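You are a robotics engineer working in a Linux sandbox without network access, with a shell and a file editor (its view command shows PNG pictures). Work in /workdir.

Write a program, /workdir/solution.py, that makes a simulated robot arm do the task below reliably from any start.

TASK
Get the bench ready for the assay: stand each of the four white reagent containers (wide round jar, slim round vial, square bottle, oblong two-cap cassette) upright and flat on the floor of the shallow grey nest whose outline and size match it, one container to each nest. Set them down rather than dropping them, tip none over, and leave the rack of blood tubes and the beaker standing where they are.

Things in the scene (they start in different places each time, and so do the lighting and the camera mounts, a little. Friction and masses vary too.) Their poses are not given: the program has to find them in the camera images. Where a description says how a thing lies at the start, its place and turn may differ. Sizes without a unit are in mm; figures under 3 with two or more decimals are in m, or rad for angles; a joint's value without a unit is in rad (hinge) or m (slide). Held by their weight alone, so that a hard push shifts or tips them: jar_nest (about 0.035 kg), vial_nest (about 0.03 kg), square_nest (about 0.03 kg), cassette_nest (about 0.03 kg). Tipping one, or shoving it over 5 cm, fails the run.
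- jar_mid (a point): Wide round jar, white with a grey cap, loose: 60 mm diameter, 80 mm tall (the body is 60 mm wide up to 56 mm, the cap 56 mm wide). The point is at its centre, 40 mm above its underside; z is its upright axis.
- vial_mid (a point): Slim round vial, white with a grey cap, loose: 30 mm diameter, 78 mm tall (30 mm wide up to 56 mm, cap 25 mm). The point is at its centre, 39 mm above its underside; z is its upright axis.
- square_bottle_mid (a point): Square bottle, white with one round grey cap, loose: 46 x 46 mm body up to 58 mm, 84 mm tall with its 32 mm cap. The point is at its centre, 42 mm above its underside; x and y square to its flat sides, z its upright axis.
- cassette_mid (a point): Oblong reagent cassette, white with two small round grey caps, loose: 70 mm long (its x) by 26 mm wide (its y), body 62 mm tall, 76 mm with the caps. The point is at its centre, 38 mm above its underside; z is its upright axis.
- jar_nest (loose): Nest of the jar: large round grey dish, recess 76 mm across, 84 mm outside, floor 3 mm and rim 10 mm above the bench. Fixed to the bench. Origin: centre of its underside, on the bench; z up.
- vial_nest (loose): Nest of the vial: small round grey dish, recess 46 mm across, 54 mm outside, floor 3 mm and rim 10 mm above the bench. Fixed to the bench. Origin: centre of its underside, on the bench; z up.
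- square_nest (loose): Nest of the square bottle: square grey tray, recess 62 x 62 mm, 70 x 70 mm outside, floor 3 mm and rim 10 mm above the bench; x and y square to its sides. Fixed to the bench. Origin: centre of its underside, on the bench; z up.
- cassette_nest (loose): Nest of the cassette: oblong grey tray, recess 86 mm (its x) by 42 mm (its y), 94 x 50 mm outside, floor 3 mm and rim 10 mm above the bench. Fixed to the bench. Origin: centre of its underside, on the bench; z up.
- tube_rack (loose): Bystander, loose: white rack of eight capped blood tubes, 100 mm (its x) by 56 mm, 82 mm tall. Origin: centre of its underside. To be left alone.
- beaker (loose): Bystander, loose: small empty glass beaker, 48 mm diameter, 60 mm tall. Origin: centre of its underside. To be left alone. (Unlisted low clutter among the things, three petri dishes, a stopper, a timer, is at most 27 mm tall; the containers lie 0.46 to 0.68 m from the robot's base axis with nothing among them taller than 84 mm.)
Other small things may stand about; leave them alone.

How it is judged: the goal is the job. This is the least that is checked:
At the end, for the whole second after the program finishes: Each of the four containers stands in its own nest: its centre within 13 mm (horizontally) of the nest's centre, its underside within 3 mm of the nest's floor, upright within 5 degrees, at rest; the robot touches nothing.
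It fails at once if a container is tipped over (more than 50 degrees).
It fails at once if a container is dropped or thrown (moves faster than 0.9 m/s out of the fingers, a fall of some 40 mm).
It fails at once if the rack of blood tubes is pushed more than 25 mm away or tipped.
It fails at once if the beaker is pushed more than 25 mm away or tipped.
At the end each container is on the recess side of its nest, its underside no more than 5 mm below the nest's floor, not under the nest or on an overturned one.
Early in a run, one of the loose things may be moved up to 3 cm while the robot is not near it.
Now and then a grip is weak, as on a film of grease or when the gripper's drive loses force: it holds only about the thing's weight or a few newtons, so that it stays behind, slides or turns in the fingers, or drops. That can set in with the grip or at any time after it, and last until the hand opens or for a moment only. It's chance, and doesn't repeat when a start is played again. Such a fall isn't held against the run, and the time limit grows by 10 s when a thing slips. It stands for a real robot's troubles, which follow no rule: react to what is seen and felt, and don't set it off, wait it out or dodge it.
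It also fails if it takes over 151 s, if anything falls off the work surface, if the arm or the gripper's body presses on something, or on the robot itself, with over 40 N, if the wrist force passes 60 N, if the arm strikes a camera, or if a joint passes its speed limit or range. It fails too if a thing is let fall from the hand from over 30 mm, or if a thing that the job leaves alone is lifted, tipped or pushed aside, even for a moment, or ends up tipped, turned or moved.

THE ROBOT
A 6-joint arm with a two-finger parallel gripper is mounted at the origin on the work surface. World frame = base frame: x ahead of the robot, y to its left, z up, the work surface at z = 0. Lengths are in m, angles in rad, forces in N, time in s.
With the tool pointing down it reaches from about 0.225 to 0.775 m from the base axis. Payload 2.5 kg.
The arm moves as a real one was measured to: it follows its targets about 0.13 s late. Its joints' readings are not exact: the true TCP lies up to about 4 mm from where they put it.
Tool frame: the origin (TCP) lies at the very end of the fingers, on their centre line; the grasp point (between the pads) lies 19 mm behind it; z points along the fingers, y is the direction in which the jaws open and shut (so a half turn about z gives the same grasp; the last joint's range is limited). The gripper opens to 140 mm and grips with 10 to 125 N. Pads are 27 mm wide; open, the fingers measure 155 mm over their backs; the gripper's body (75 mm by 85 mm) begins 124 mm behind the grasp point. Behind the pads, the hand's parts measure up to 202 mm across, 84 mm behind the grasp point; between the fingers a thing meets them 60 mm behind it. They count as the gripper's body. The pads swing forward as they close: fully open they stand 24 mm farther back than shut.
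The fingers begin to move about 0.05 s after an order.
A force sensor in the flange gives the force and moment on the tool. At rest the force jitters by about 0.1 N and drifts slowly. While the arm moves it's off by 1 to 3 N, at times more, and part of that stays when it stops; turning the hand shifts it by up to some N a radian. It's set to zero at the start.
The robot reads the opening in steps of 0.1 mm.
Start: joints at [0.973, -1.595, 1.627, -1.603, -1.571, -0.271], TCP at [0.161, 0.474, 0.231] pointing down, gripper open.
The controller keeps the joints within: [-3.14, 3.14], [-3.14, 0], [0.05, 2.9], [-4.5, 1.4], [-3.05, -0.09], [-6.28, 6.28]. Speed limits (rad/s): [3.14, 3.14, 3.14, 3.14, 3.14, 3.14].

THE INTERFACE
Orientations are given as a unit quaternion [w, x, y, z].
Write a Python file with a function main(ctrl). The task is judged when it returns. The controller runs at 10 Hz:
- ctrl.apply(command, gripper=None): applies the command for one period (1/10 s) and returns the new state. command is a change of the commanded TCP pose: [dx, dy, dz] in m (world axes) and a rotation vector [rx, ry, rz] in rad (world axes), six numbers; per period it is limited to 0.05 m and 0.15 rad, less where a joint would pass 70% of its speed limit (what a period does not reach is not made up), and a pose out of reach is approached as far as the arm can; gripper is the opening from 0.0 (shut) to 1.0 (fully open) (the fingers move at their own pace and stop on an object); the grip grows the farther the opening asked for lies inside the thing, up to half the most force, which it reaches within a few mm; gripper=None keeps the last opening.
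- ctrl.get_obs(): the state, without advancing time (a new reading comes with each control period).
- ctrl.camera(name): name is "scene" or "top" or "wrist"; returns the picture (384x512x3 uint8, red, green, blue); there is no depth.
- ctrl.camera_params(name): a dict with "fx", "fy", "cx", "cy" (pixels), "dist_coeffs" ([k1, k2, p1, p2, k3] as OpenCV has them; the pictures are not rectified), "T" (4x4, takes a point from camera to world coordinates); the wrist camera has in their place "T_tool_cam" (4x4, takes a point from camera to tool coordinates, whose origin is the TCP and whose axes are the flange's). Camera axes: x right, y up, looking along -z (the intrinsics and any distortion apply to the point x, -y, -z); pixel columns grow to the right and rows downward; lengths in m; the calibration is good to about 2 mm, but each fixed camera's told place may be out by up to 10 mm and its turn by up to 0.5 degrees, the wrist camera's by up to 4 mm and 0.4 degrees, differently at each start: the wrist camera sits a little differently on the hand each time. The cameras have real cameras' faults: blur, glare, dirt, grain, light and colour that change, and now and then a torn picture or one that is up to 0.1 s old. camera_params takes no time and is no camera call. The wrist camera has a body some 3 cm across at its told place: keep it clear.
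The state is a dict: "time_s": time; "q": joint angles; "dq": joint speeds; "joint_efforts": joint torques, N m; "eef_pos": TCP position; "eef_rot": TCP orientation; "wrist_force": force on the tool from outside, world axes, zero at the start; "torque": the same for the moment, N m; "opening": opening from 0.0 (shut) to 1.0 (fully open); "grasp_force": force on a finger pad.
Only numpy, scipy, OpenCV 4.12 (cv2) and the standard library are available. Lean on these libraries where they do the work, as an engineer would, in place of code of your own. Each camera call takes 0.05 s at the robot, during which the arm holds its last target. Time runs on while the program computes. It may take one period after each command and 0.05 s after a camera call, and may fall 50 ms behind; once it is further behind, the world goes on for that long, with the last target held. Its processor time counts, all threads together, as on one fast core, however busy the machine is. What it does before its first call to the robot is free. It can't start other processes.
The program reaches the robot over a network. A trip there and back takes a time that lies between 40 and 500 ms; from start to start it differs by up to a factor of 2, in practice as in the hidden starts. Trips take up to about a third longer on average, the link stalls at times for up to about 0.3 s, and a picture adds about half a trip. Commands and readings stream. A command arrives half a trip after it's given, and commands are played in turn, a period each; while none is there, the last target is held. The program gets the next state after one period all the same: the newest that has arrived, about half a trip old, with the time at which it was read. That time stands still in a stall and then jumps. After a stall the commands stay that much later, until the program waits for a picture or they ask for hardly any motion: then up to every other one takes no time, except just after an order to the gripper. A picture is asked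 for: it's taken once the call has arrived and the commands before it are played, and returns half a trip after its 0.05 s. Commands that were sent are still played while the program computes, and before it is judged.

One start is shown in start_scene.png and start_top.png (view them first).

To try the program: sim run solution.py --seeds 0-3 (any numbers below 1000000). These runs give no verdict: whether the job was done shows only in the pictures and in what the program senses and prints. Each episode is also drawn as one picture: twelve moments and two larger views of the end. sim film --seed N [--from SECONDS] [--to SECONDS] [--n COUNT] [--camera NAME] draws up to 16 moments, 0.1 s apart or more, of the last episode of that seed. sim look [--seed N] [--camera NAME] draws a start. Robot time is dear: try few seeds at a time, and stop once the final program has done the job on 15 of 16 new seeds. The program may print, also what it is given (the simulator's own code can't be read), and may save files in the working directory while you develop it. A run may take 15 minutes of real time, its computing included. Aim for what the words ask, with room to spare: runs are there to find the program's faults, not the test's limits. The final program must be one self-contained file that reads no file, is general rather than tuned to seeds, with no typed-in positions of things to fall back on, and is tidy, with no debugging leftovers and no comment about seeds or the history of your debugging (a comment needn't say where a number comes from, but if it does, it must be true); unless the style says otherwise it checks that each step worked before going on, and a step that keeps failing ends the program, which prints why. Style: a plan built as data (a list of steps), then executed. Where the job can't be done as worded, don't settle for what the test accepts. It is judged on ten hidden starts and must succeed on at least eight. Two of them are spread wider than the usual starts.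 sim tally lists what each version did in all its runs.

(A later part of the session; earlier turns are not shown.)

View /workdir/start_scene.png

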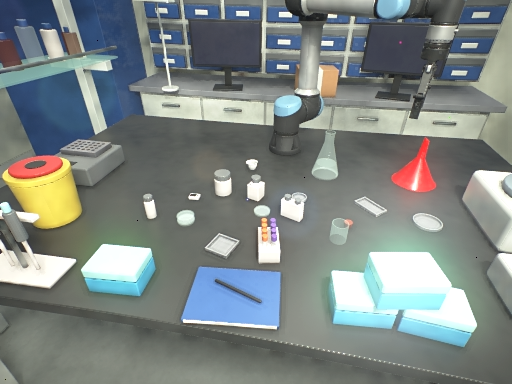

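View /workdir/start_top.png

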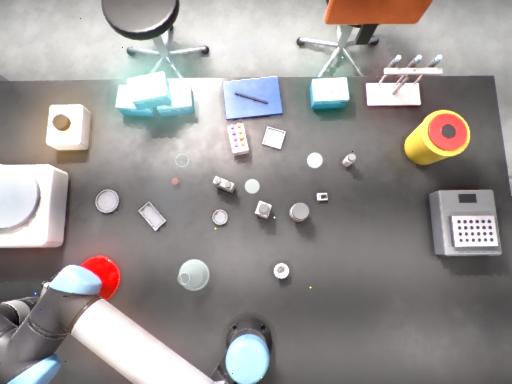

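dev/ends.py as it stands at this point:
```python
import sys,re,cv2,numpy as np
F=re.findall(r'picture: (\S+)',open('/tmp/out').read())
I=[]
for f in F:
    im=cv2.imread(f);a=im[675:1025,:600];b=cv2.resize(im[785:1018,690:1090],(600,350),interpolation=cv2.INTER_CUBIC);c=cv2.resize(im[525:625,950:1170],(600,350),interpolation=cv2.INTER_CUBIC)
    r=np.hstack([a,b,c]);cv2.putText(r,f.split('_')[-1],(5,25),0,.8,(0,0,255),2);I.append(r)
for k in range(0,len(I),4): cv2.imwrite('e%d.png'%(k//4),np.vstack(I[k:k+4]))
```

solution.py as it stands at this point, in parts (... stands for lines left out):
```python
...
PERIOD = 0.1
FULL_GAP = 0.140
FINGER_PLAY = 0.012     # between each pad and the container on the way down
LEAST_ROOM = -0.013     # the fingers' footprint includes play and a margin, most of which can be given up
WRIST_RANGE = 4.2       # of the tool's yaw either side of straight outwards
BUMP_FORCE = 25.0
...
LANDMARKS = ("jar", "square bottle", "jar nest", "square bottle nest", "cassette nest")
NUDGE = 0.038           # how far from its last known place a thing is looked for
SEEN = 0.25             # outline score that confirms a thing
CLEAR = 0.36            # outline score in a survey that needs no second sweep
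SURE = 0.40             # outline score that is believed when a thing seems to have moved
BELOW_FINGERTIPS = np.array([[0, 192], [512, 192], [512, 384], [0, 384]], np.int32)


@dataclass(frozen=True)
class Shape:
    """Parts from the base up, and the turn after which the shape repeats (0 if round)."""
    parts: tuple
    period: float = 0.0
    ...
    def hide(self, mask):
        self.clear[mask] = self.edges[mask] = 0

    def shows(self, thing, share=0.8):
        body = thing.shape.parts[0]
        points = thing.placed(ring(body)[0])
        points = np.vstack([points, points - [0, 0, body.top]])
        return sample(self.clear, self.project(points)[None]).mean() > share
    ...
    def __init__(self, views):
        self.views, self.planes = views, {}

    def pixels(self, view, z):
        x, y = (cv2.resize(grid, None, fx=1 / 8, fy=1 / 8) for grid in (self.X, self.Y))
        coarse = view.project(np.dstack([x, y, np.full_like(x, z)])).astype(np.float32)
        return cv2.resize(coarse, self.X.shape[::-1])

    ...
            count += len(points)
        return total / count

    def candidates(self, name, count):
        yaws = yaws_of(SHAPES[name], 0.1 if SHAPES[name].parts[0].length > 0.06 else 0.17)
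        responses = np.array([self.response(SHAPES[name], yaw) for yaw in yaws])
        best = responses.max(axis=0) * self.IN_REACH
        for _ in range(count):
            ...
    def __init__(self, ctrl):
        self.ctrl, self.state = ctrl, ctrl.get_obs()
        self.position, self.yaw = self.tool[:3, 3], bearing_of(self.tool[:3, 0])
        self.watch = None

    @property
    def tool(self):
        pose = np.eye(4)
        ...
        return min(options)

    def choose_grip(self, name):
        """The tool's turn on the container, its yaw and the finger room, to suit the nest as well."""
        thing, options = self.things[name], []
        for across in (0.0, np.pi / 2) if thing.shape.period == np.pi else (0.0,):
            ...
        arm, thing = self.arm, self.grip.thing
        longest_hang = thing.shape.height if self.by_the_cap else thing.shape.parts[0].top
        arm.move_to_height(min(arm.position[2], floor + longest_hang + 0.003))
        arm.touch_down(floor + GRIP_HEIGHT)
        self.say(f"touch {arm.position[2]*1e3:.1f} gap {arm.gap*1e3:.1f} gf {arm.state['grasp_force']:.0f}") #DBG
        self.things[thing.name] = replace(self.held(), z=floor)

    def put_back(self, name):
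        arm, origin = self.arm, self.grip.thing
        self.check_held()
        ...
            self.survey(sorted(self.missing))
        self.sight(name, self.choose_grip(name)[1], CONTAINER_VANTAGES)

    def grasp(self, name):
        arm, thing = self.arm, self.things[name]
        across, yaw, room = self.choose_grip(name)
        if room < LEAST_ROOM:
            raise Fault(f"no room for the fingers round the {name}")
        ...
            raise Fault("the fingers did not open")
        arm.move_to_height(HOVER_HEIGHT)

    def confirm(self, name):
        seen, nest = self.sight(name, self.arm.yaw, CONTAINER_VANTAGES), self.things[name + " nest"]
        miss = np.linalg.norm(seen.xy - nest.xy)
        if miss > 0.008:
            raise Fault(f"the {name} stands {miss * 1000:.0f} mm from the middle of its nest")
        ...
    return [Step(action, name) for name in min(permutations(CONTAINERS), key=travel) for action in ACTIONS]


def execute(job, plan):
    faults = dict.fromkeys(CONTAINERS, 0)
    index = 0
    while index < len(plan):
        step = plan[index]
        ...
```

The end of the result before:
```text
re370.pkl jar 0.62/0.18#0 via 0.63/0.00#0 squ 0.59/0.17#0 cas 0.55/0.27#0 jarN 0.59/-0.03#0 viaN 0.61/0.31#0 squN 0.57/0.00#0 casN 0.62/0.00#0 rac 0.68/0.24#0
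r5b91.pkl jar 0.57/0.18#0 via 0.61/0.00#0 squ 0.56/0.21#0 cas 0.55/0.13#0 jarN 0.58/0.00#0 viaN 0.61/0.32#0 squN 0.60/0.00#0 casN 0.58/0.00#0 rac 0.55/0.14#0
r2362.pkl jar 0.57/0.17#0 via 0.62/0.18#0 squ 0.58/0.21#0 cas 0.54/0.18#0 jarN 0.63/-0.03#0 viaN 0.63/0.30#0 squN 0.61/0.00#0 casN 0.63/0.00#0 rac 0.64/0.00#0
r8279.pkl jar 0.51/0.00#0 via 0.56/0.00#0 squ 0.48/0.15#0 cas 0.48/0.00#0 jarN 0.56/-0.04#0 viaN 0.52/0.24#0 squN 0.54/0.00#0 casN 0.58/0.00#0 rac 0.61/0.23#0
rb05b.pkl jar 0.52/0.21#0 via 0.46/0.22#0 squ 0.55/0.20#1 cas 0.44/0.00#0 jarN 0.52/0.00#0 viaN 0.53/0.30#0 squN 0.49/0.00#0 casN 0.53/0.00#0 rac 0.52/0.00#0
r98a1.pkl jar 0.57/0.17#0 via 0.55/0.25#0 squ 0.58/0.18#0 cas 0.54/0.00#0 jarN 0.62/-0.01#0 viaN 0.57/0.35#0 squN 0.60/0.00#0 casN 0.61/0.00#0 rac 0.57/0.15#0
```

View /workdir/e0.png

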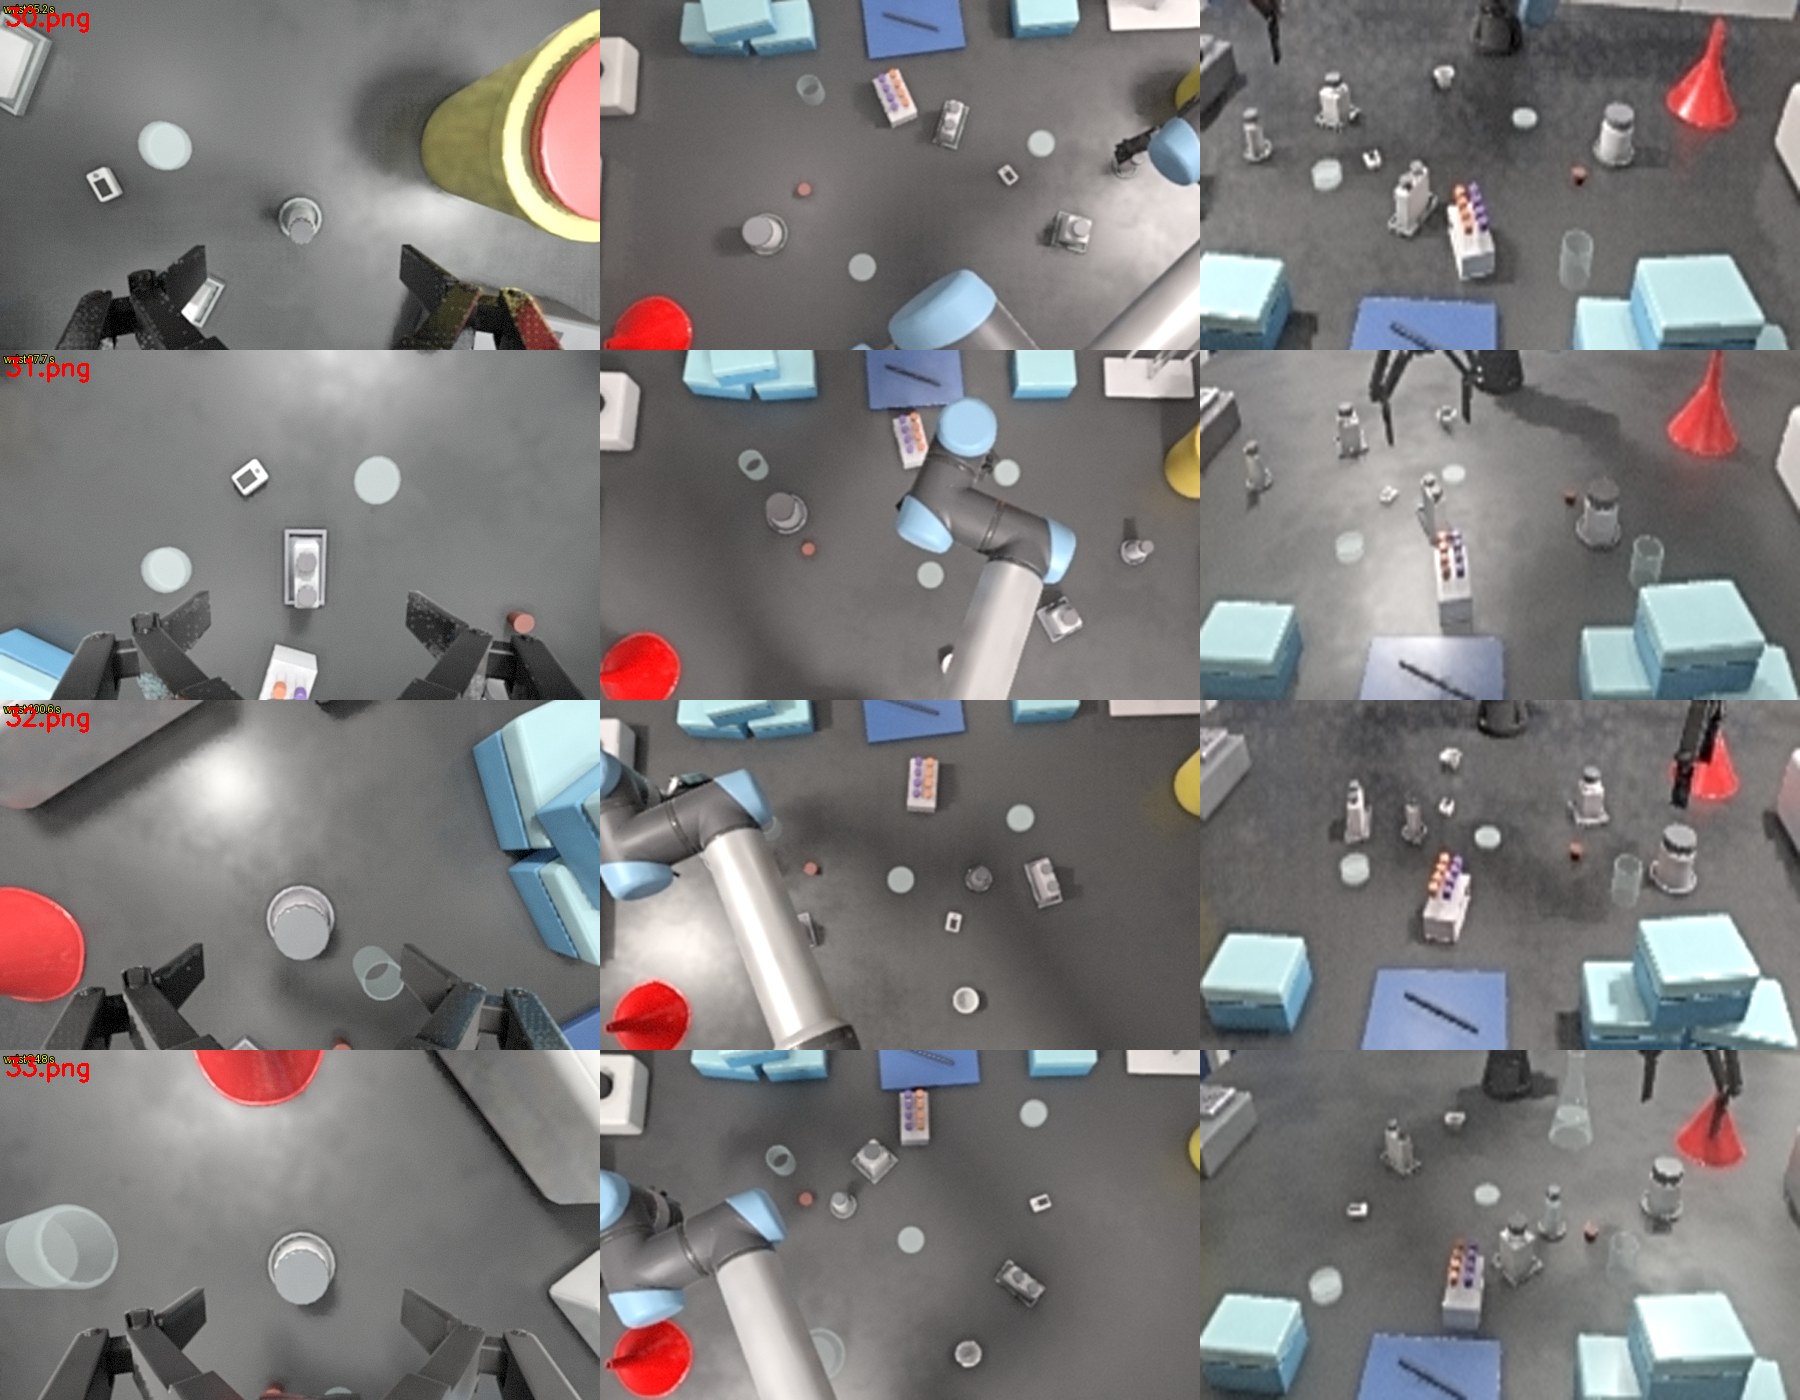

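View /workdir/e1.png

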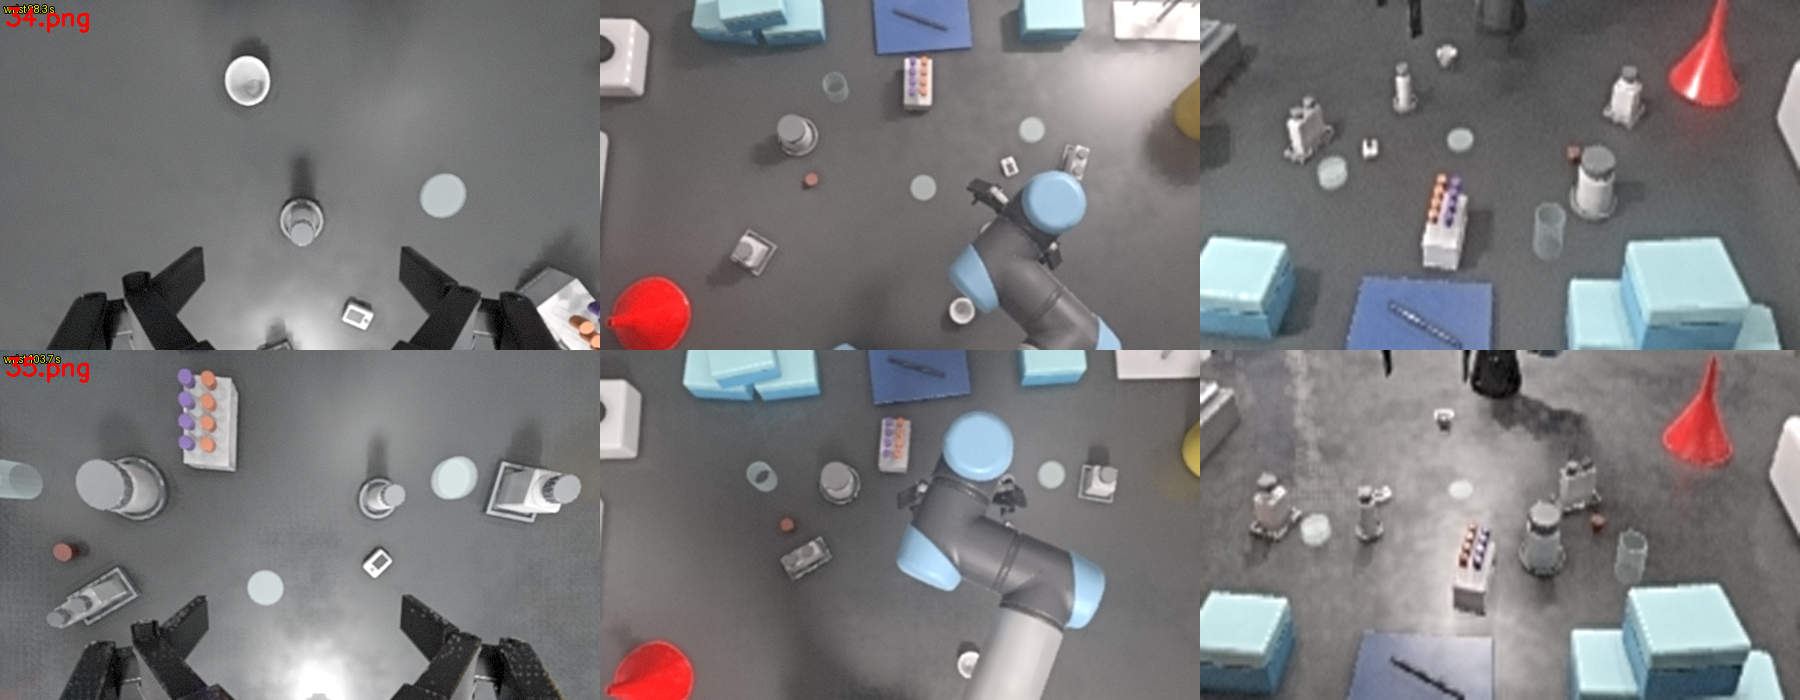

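```bash
cd /workdir; cp solution.py dev/solution_dbg.py; python3 - <<'E'
s=''.join(l for l in open('solution.py') if '#DBG' not in l)
def rep(a,b):
    global s
    assert a in s,a
    s=s.replace(a,b)
rep("CLEAR = 0.36","CLEAR = 0.38")
rep('''        arm.touch_down(floor + GRIP_HEIGHT)
''','''        arm.touch_down(floor + GRIP_HEIGHT)
        early = arm.position[2] - floor - GRIP_HEIGHT
        if early > 0.002:
            self.say(f"the {thing.name} touched down {early * 1000:.0f} mm early; it may have slid in the fingers")
''')
rep('''class Shape:
    """Parts from the base up, and the turn after which the shape repeats (0 if round)."""''','''class Shape:
    """Parts from the base up, the turn after which it repeats (0 if round), and a nest's rim width."""''')
rep('''    """The tool's turn''','''    """The tool's turn''') if 0 else None
rep('''        self.watch = None

    @property''','''        self.watch = None  # a check to make in every period of a move

    @property''')
rep('''def execute(job, plan):
''','''def execute(job, plan):
    """Carry out the steps in turn; after a fault, go back to that container's first step."""
''')
rep("LEAST_ROOM = -0.013     # the fingers' footprint includes play and a margin, most of which can be given up","LEAST_ROOM = -0.013     # room is measured beyond the play and a margin, part of which can be given up")
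rep("    def shows(self, thing, share=0.8):\n",'    def shows(self, thing, share=0.8):\n        """Whether enough of the thing lies in the clear part of the picture."""\n')
rep("    def candidates(self, name, count):\n",'    def candidates(self, name, count):\n        """The places where the named shape fits best."""\n')
rep("    def pixels(self, view, z):\n",'    def pixels(self, view, z):\n        """Where in a view each cell lies, at a height."""\n')
rep("    def grasp(self, name):\n",'    def grasp(self, name):\n        """Come down round the container and close on its body."""\n')
rep("    def confirm(self, name):\n",'    def confirm(self, name):\n        """See that the container stands in the middle of its nest."""\n')
open('solution.py','w').write(s)
E
awk 'length>120' solution.py; python3 -m pyflakes solution.py 2>&1 | head; wc -l solution.py; sed -n '1,/^def identify/p' solution.py
```

```bash
cd /workdir; sim run solution.py --seeds 100-107 > /tmp/out; cp /tmp/out /tmp/outA; grep -v -e printed -e picture /tmp/out; python3 dev/ends.py
```

```text
924 solution.py
"""Stand four reagent containers in their nests.

The wrist camera surveys the bench, and the known outlines of the things are fitted to the
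pictures. The job is then written down as a list of steps and carried out. Every step checks
its result; after a fault the container's steps start over, a few times at most.
"""
from dataclasses import dataclass, replace
from functools import lru_cache
from itertools import permutations

import cv2
import numpy as np
from scipy.optimize import least_squares
from scipy.spatial.transform import Rotation

cv2.setNumThreads(1)

CONTAINERS = ("jar", "vial", "square bottle", "cassette")
ACTIONS = ("find", "grasp", "lift", "carry", "set_down", "release", "confirm")
TRIES = 4

PERIOD = 0.1
FULL_GAP = 0.140
FINGER_PLAY = 0.012     # between each pad and the container on the way down
LEAST_ROOM = -0.013     # room is measured beyond the play and a margin, part of which can be given up
WRIST_RANGE = 4.2       # of the tool's yaw either side of straight outwards
BUMP_FORCE = 25.0
TOUCH_FORCE = 6.0
FIRM_GRIP = 30.0

NEST_FLOOR = 0.003
GRIP_HEIGHT = 0.033     # fingertips over the container's underside: above the low clutter
HOVER_HEIGHT = 0.148
SURVEY_HEIGHT = 0.285

# Radius, bearing (degrees) and the hand's twist from straight outwards (degrees).
SURVEY_STATIONS = ((0.44, 52, 0), (0.44, 27, 0), (0.44, 2, 0), (0.44, -23, 0), (0.44, -48, 0), (0.57, -46, 90),
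                   (0.68, -38, 175), (0.68, -12, 175), (0.68, 14, 175), (0.68, 40, 175))
# Close looks: how far the hand stands back from the thing, how far aside, and its height.
CONTAINER_VANTAGES = ((0.0, 0.0, HOVER_HEIGHT), (0.09, 0.11, 0.21), (0.09, -0.11, 0.21))
NEST_VANTAGES = ((0.07, 0.0, HOVER_HEIGHT), (0.08, 0.08, 0.23), (0.08, -0.08, 0.23))
LANDMARKS = ("jar", "square bottle", "jar nest", "square bottle nest", "cassette nest")
NUDGE = 0.038           # how far from its last known place a thing is looked for
SEEN = 0.25             # outline score that confirms a thing
CLEAR = 0.38            # outline score in a survey that needs no second sweep
SURE = 0.40             # outline score that is believed when a thing seems to have moved
BELOW_FINGERTIPS = np.array([[0, 192], [512, 192], [512, 384], [0, 384]], np.int32)


# ---------------------------------------------------------------- shapes

@dataclass(frozen=True)
class Part:
    """An upright prism: a cylinder if it has no width, else a box."""
    length: float
    width: float
    bottom: float
    top: float
    x: float = 0.0


@dataclass(frozen=True)
class Shape:
    """Parts from the base up, the turn after which it repeats (0 if round), and a nest's rim width."""
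    parts: tuple
    period: float = 0.0
    rim: float = 0.0

    @property
    def height(self):
        return self.parts[-1].top


def nest_shape(length, width, period):
    return Shape((Part(length, width, 0, 0.010),), period, rim=0.004)


SHAPES = {
    "jar": Shape((Part(0.060, 0, 0, 0.056), Part(0.056, 0, 0.062, 0.080))),
    "vial": Shape((Part(0.030, 0, 0, 0.056), Part(0.025, 0, 0.064, 0.078))),
    "square bottle": Shape((Part(0.046, 0.046, 0, 0.058), Part(0.032, 0, 0.068, 0.084)), np.pi / 2),
    "cassette": Shape((Part(0.070, 0.026, 0, 0.062), Part(0.020, 0, 0.064, 0.076, -0.018),
                       Part(0.020, 0, 0.064, 0.076, 0.018)), np.pi),
    "jar nest": nest_shape(0.084, 0, 0),
    "vial nest": nest_shape(0.054, 0, 0),
    "square bottle nest": nest_shape(0.070, 0.070, np.pi / 2),
    "cassette nest": nest_shape(0.094, 0.050, np.pi),
    "rack": Shape((Part(0.100, 0.056, 0, 0.042),), np.pi),
    "beaker": Shape((Part(0.048, 0, 0, 0.060),)),
}


@dataclass(frozen=True)
class Thing:
    """A shape at a place; `score` (up to 1) says how much of its outline was seen there."""
    name: str
    x: float
    y: float
    yaw: float = 0.0
    z: float = 0.0
    score: float = 0.0

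    @property
    def shape(self):
        return SHAPES[self.name]

    @property
    def xy(self):
        return np.array([self.x, self.y])

    def placed(self, points):
        """Points of the shape, in the world."""
        return points @ turn(self.yaw).T + [self.x, self.y, self.z]

    @property
    def footprint(self):
        return self.placed(ring(self.shape.parts[0])[0])[:, :2]

    def overlaps(self, other):
        hulls = (cv2.convexHull(np.float32(thing.footprint * 1e3)) for thing in (self, other))
        return cv2.intersectConvexConvex(*hulls)[0] > 0


def turn(yaw):
    c, s = np.cos(yaw), np.sin(yaw)
    return np.array([[c, -s, 0], [s, c, 0], [0, 0, 1]])


def wrap(angle, period=2 * np.pi):
    return (angle + period / 2) % period - period / 2


@lru_cache(maxsize=None)
def ring(part, inset=0.0, spacing=0.005):
    """Midpoints and anticlockwise steps of short pieces round the top of a part."""
    a, b = part.length / 2 - inset, part.width / 2 - inset
    if part.width:
        corners = np.array([[a, b], [-a, b], [-a, -b], [a, -b], [a, b]])
        xy = np.vstack([np.linspace(p, q, int(np.linalg.norm(q - p) / spacing) + 1, endpoint=False)
                        for p, q in zip(corners, corners[1:])])
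    else:
        angles = np.linspace(0, 2 * np.pi, max(20, int(2 * np.pi * a / spacing)), endpoint=False)
        xy = a * np.c_[np.cos(angles), np.sin(angles)]
    points = np.c_[xy[:, 0] + part.x, xy[:, 1], np.full(len(xy), part.top)]
    steps = np.roll(points, -1, axis=0) - points
    return points + steps / 2, steps


def top_edges(shape, part):
    """The edges of a part's top face, directed so that a nest's bright rim lies to their left."""
    points, steps = ring(part)
    if shape.rim:
        inner, inner_steps = ring(part, shape.rim)
        return np.vstack([points, inner]), np.vstack([steps, -inner_steps])
    return points, steps


def side_edges(part, eye):
    """The foot and the upright edges of a part, as far as they face the eye."""
    points, steps = ring(part)
    facing = (steps[:, 1] * (eye[0] - points[:, 0]) - steps[:, 0] * (eye[1] - points[:, 1])) > 0
    tall = part.top - part.bottom
    all_points, all_steps = [points[facing] - [0, 0, tall]], [steps[facing]]
    count = int(tall / 0.007) + 1
    drops = np.outer((np.arange(count) + 0.5) / count, [0, 0, tall])
    for i in np.flatnonzero(facing != np.roll(facing, 1)):
        all_points.append(points[i] - steps[i] / 2 - drops)
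        all_steps.append(np.tile([0, 0, tall / count], (count, 1)))
    return np.vstack(all_points), np.vstack(all_steps)


def behind_cap(points, cap, eye):
    """Whether the sight line to each point passes through a cylindrical cap."""
    slope = (eye[:2] - points[:, :2]) / (eye[2] - points[:, 2:])
    offset = points[:, :2] - [cap.x, 0]
    rise = -(offset * slope).sum(1) / ((slope ** 2).sum(1) + 1e-9)
    rise = np.clip(rise, 0, cap.top - points[:, 2])
    return np.linalg.norm(offset + slope * rise[:, None], axis=1) < cap.length / 2


def visible_edges(thing, eye):
    """Midpoints and steps, in the world, of the pieces of edge that show from the eye."""
    shape, rotation, origin = thing.shape, turn(thing.yaw), np.array([thing.x, thing.y, thing.z])
    eye = (eye - origin) @ rotation
    all_points, all_steps = [], []
    for part in shape.parts:
        points, steps = top_edges(shape, part)
        if not shape.rim:
            side, side_steps = side_edges(part, eye)
            points, steps = np.vstack([points, side]), np.vstack([steps, side_steps])
        if part is shape.parts[0]:
            for cap in shape.parts[1:]:
                shown = ~behind_cap(points, cap, eye)
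                points, steps = points[shown], steps[shown]
        all_points.append(points)
        all_steps.append(steps)
    return np.vstack(all_points) @ rotation.T + origin, np.vstack(all_steps) @ rotation.T


# ---------------------------------------------------------------- pictures

OPEN_FINGERS = np.array([[0, 300], [52, 242], [100, 226], [160, 200], [177, 203], [177, 246], [158, 264],
                         [218, 306], [294, 306], [354, 264], [335, 246], [335, 203], [352, 200],
                         [412, 226], [460, 242], [512, 300], [512, 384], [0, 384]], np.int32)


class Camera:
    """The wrist camera's lens, and its mount with a correction found from the pictures."""

    def __init__(self, params):
        self.focal = np.array([params["fx"], params["fy"]])
        self.centre = np.array([params["cx"], params["cy"]])
        self.distortion = np.asarray(params["dist_coeffs"], float)
        self.told_mount = np.asarray(params["T_tool_cam"], float)
        self.mount = self.told_mount

    def correct(self, error):
        change = np.eye(4)
        change[:3, :3], change[:3, 3] = Rotation.from_rotvec(error[3:]).as_matrix(), error[:3]
        self.mount = self.told_mount @ change

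    def project(self, points, tool):
        pose = tool @ self.mount
        local = (points - pose[:3, 3]) @ pose[:3, :3]
        x, y = local[..., 0] / -local[..., 2], local[..., 1] / local[..., 2]
        k1, k2, p1, p2, k3 = self.distortion
        r2 = np.minimum(x * x + y * y, 2.5)
        gain = 1 + r2 * (k1 + r2 * (k2 + r2 * k3))
        bent = np.stack([x * gain + 2 * p1 * x * y + p2 * (r2 + 2 * x * x),
                         y * gain + 2 * p2 * x * y + p1 * (r2 + 2 * y * y)], axis=-1)
        return bent * self.focal + self.centre


def edge_field(grey, floor):
    """The gradient, scaled so that faint and strong edges alike peak near length 1."""
    gx, gy = (cv2.Sobel(grey, cv2.CV_32F, *order, scale=1 / 8) for order in ((1, 0), (0, 1)))
    size = cv2.magnitude(gx, gy)
    scale = (size + cv2.dilate(size, np.ones((5, 5), np.uint8))) / 2 + floor
    return cv2.merge([gx / scale, gy / scale])


def sample(image, pixels):
    return cv2.remap(image, np.ascontiguousarray(pixels, np.float32), None, cv2.INTER_LINEAR)


class View:
    """One wrist picture, taken at a tool pose; the polygon that the fingers cover is left out."""

    def __init__(self, camera, picture, tool, fingers=OPEN_FINGERS):
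        self.camera, self.picture, self.tool = camera, picture, tool
        self.clear = np.zeros(picture.shape[:2], np.float32)
        self.clear[3:-3, 3:-3] = 1
        cv2.fillPoly(self.clear, [fingers], 0)
        self.grey = cv2.GaussianBlur(picture.astype(np.float32).mean(axis=2), (0, 0), 0.7)
        self.grain = 1.0 + 2.5 * float(np.median(np.abs(np.diff(self.grey[:190], axis=0))))
        self.edges = edge_field(self.grey, self.grain) * self.clear[..., None]

    @property
    def eye(self):
        return (self.tool @ self.camera.mount)[:3, 3]

    def project(self, points):
        return self.camera.project(points, self.tool)

    def silhouette(self, thing, margin):
        """The mask of the pixels that a thing covers, grown by a margin in metres."""
        points = np.vstack([ring(part, -margin)[0] - [0, 0, drop]
                            for part in thing.shape.parts for drop in (0, part.top - part.bottom)])
        hull = cv2.convexHull(np.round(self.project(thing.placed(points))).astype(np.int32))
        return cv2.fillConvexPoly(np.zeros(self.clear.shape, np.uint8), hull, 1) > 0

    def hide(self, mask):
        self.clear[mask] = self.edges[mask] = 0

    def shows(self, thing, share=0.8):
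        """Whether enough of the thing lies in the clear part of the picture."""
        body = thing.shape.parts[0]
        points = thing.placed(ring(body)[0])
        points = np.vstack([points, points - [0, 0, body.top]])
        return sample(self.clear, self.project(points)[None]).mean() > share

    def match(self, thing, shifts):
        """How well the picture's edges follow the thing's outline, for each shift of it."""
        points, steps = visible_edges(thing, self.eye)
        pixels, ahead, moved_x, moved_y = self.project(
            np.stack([points, points + steps, points + [1e-3, 0, 0], points + [0, 1e-3, 0]]))
        along = (ahead - pixels).astype(np.float32)
        slopes = np.stack([moved_x - pixels, moved_y - pixels]).reshape(2, -1).astype(np.float32) * 1e3
        field = sample(self.edges, (shifts.astype(np.float32) @ slopes).reshape(len(shifts), -1, 2)
                       + pixels.astype(np.float32))
        across = field[..., 0] * along[:, 1] - field[..., 1] * along[:, 0]
        askew = field[..., 0] * along[:, 0] + field[..., 1] * along[:, 1]
        support = (across if thing.shape.rim else np.abs(across)) - np.abs(askew)
        length = np.linalg.norm(along, axis=1)
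        shown = max(length @ sample(self.clear, pixels[None])[0], 0.7 * length.sum())
        return support.sum(axis=1) / shown


# ---------------------------------------------------------------- finding things

def yaws_of(shape, step=0.13):
    return np.linspace(0, shape.period, max(1, round(shape.period / step)), endpoint=False)


def best_match(views, thing, reach, step, yaws):
    """The best pose on a grid round the thing, scored by the mean over the views."""
    line = np.arange(-round(reach / step), round(reach / step) + 1) * step
    shifts = np.stack(np.meshgrid(line, line), axis=-1).reshape(-1, 2)
    scores = np.array([np.mean([view.match(replace(thing, yaw=yaw), shifts) for view in views], axis=0)
                       for yaw in yaws])
    i, j = np.unravel_index(scores.argmax(), scores.shape)
    return replace(thing, x=thing.x + shifts[j, 0], y=thing.y + shifts[j, 1], yaw=yaws[i],
                   score=float(scores[i, j]))


def locate(views, thing, reach, any_yaw=False):
    """Search within `reach` of the thing's supposed place, coarsely and then finely."""
    def near(yaw, spread):
        return yaw + np.array(spread if thing.shape.period else [0.0])

    yaws = yaws_of(thing.shape) if any_yaw else near(thing.yaw, [-0.1, 0, 0.1])
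    thing = best_match(views, thing, reach, 0.002, yaws)
    return best_match(views, thing, 0.002, 0.0005, near(thing.yaw, [-0.06, -0.03, 0, 0.03, 0.06]))


def score_in(view, thing):
    return best_match([view], thing, 0.001, 0.001, [thing.yaw]).score


class BenchMap:
    """The survey pictures laid over one another on level planes above the bench."""
    CELL = 0.002
    X, Y = np.meshgrid(np.arange(0.10, 0.82, CELL), np.arange(-0.72, 0.72, CELL))
    IN_REACH = (np.abs(np.hypot(X, Y) - 0.58) < 0.22) & (np.abs(np.arctan2(Y, X)) < 1.15)

    def __init__(self, views):
        self.views, self.planes = views, {}

    def pixels(self, view, z):
        """Where in a view each cell lies, at a height."""
        x, y = (cv2.resize(grid, None, fx=1 / 8, fy=1 / 8) for grid in (self.X, self.Y))
        coarse = view.project(np.dstack([x, y, np.full_like(x, z)])).astype(np.float32)
        return cv2.resize(coarse, self.X.shape[::-1])

    def plane(self, z, signed):
        """Mean edge directions at a height; unsigned ones are held as doubled angles."""
        key = round(z / 0.005), signed
        if key not in self.planes:
            total, count = 0, 0
            for view in self.views:
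                pixels = self.pixels(view, key[0] * 0.005)
                clear = sample(view.clear, pixels)
                gx, gy = cv2.split(edge_field(sample(view.grey, pixels), view.grain))
                clear = cv2.erode(clear, None)
                total = total + np.array([gx, gy] if signed else [gx * gx - gy * gy, 2 * gx * gy]) * clear
                count = count + clear
            self.planes[key] = total / np.maximum(count, 3.5)
        return self.planes[key]

    def response(self, shape, yaw, half=32):
        """How well the shape's level outlines fit at every cell."""
        total, count = 0, 0
        levels = {part.top: [top_edges(shape, other) for other in shape.parts if other.top == part.top]
                  for part in shape.parts}
        if not shape.rim:
            levels[0.0] = [ring(shape.parts[0])]
        for z, edges in levels.items():
            points, steps = (np.vstack(arrays) @ turn(yaw).T for arrays in zip(*edges))
            normal = np.arctan2(steps[:, 0], -steps[:, 1]) * (1 if shape.rim else 2)
            columns, rows = np.round(points[:, :2] / self.CELL + half).astype(int).T
            for plane, weights in zip(self.plane(z, bool(shape.rim)), (np.cos(normal), np.sin(normal))):
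                kernel = np.zeros((2 * half + 1,) * 2, np.float32)
                np.add.at(kernel, (rows, columns), weights)
                total = total + cv2.filter2D(plane, -1, kernel)
            count += len(points)
        return total / count

    def candidates(self, name, count):
        """The places where the named shape fits best."""
        yaws = yaws_of(SHAPES[name], 0.1 if SHAPES[name].parts[0].length > 0.06 else 0.17)
        responses = np.array([self.response(SHAPES[name], yaw) for yaw in yaws])
        best = responses.max(axis=0) * self.IN_REACH
        for _ in range(count):
            row, column = np.unravel_index(best.argmax(), best.shape)
            yield Thing(name, self.X[row, column], self.Y[row, column], yaws[responses[:, row, column].argmax()],
                        score=best[row, column])
            cv2.circle(best, (int(column), int(row)), 18, 0, -1)


def calibrate(camera, views, things):
    """Correct the camera's mount so that the views agree on where the things are."""
    sightings = []
    for index, thing in enumerate(things):
        for view in views:
            if view.shows(thing):
                seen = locate([view], thing, 0.014)
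                if seen.score > 0.3:
                    z = 0.010 if thing.shape.rim else 0.7 * thing.shape.height
                    sightings.append((index, view, z, view.project(np.array([seen.x, seen.y, z]))))

    def residuals(values):
        camera.correct(values[:6])
        places = values[6:].reshape(-1, 2)
        misses = [view.project(np.array([*places[index], z])) - pixel for index, view, z, pixel in sightings]
        return np.concatenate(misses + [values[:3] / 0.004, values[3:6] / 0.006])

    start = np.concatenate([np.zeros(6)] + [thing.xy for thing in things])
    fit = least_squares(residuals, start, loss="cauchy", x_scale=0.003, max_nfev=20)
    camera.correct(fit.x[:6])


def recognise(views, thing):
    """The thing as close views show it, or None if they leave doubt. A move takes more proof."""
    seen = locate(views, thing, NUDGE, any_yaw=True)
    clearest = max(score_in(view, seen) for view in views)
    if np.linalg.norm(seen.xy - thing.xy) < 0.005:
        return seen if clearest > (SEEN if len(views) == 1 else 0.8 * SEEN) else None
    beats_old_place = len(views) > 1 or seen.score > locate(views, thing, 0.004).score + 0.15
    return seen if clearest > SURE and beats_old_place else None


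def rate(views, thing):
    """Refine a candidate in the views that show it, and score it by the best three."""
    def scores_at(place):
        return np.array([score_in(view, place) for view in views])

    views = [view for view in views if view.shows(thing)]
    if not views:
        return replace(thing, score=0.0)
    thing = locate(views, thing, 0.008)
    scores = scores_at(thing)
    agreeing = np.flatnonzero(scores > SURE)
    if len(agreeing):
        # It may have been moved during the survey: then the earlier or later views show it close by.
        earlier, later = views[:agreeing[0]], views[agreeing[-1] + 1:]
        for group in filter(None, (earlier, later)):
            elsewhere = locate(group, thing, NUDGE)
            if elsewhere.score > SURE:
                scores = np.maximum(scores, scores_at(elsewhere))
                thing = elsewhere if group is later else thing
    best = np.sort(scores)[-3:]
    return replace(thing, score=best.sum() / max(2, len(best)))


def identify(bench, names, known):
```

```text
seed 100: ran (98.64 s, 9.74 s of it while the program computed)
  peaks (forces smoothed over 0.04 s; joint_speed as a share of its limit): {'wrist_N': 23.55, 'joint_speed': 0.41}
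      43.1 s  the vial stands in its nest, 0.9 mm from the middle
      61.9 s  the cassette stands in its nest, 0.4 mm from the middle
      79.3 s  the jar stands in its nest, 1.8 mm from the middle
      97.3 s  the square bottle stands in its nest, 1.8 mm from the middle
      97.3 s  all four containers stand in their nests
seed 101: ran (116.33 s, 10.89 s of it while the program computed)
  peaks (forces smoothed over 0.04 s; joint_speed as a share of its limit): {'wrist_N': 19.52, 'joint_speed': 0.43}
      64.2 s  the cassette stands in its nest, 0.2 mm from the middle
      79.9 s  the jar stands in its nest, 2.2 mm from the middle
      98.0 s  the vial stands in its nest, 2.5 mm from the middle
     115.0 s  the square bottle stands in its nest, 0.3 mm from the middle
     115.0 s  all four containers stand in their nests
seed 102: ran (99.04 s, 11.03 s of it while the program computed)
  peaks (forces smoothed over 0.04 s; joint_speed as a share of its limit): {'wrist_N': 19.3, 'joint_speed': 0.41}
      34.4 s  no firm grip on the square bottle; opening the hand
      47.0 s  the square bottle stands in its nest, 0.9 mm from the middle
      63.9 s  the cassette stands in its nest, 0.3 mm from the middle
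      82.3 s  the jar stands in its nest, 2.0 mm from the middle
      97.7 s  the vial stands in its nest, 1.8 mm from the middle
      97.7 s  all four containers stand in their nests
seed 103: ran (98.05 s, 10.65 s of it while the program computed)
  peaks (forces smoothed over 0.04 s; joint_speed as a share of its limit): {'wrist_N': 20.1, 'joint_speed': 0.41}
      47.0 s  the square bottle stands in its nest, 0.5 mm from the middle
      64.8 s  the cassette stands in its nest, 0.6 mm from the middle
      81.2 s  the jar stands in its nest, 1.1 mm from the middle
      94.1 s  the vial touched down 4 mm early; it may have slid in the fingers
      96.7 s  the vial stands in its nest, 1.4 mm from the middle
      96.7 s  all four containers stand in their nests
seed 104: ran (96.41 s, 9.72 s of it while the program computed)
  peaks (forces smoothed over 0.04 s; joint_speed as a share of its limit): {'wrist_N': 19.74, 'joint_speed': 0.44}
      45.6 s  the cassette stands in its nest, 0.8 mm from the middle
      62.0 s  the square bottle stands in its nest, 0.7 mm from the middle
      79.6 s  the vial stands in its nest, 1.3 mm from the middle
      95.1 s  the jar stands in its nest, 0.5 mm from the middle
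      95.1 s  all four containers stand in their nests
seed 105: ran (97.1 s, 9.53 s of it while the program computed)
  peaks (forces smoothed over 0.04 s; joint_speed as a share of its limit): {'wrist_N': 13.83, 'joint_speed': 0.45}
      39.1 s  the jar touched down 3 mm early; it may have slid in the fingers
      41.5 s  the jar stands in its nest, 1.8 mm from the middle
      60.5 s  the vial stands in its nest, 1.0 mm from the middle
      78.4 s  the cassette stands in its nest, 1.3 mm from the middle
      95.8 s  the square bottle stands in its nest, 0.4 mm from the middle
      95.8 s  all four containers stand in their nests
seed 106: ran (98.16 s, 9.24 s of it while the program computed)
  peaks (forces smoothed over 0.04 s; joint_speed as a share of its limit): {'wrist_N': 16.74, 'joint_speed': 0.45}
      46.1 s  the cassette stands in its nest, 0.6 mm from the middle
      61.8 s  the jar stands in its nest, 1.0 mm from the middle
      77.9 s  the vial stands in its nest, 1.4 mm from the middle
      96.8 s  the square bottle stands in its nest, 0.6 mm from the middle
      96.8 s  all four containers stand in their nests
seed 107: ran (94.44 s, 9.93 s of it while the program computed)
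  peaks (forces smoothed over 0.04 s; joint_speed as a share of its limit): {'wrist_N': 17.41, 'joint_speed': 0.43}
      42.9 s  the vial stands in its nest, 1.5 mm from the middle
      60.7 s  the square bottle stands in its nest, 1.2 mm from the middle
      77.3 s  the jar stands in its nest, 1.5 mm from the middle
      93.1 s  the cassette stands in its nest, 1.3 mm from the middle
      93.1 s  all four containers stand in their nests
8 run
```

View /workdir/e0.png

View /workdir/e1.png

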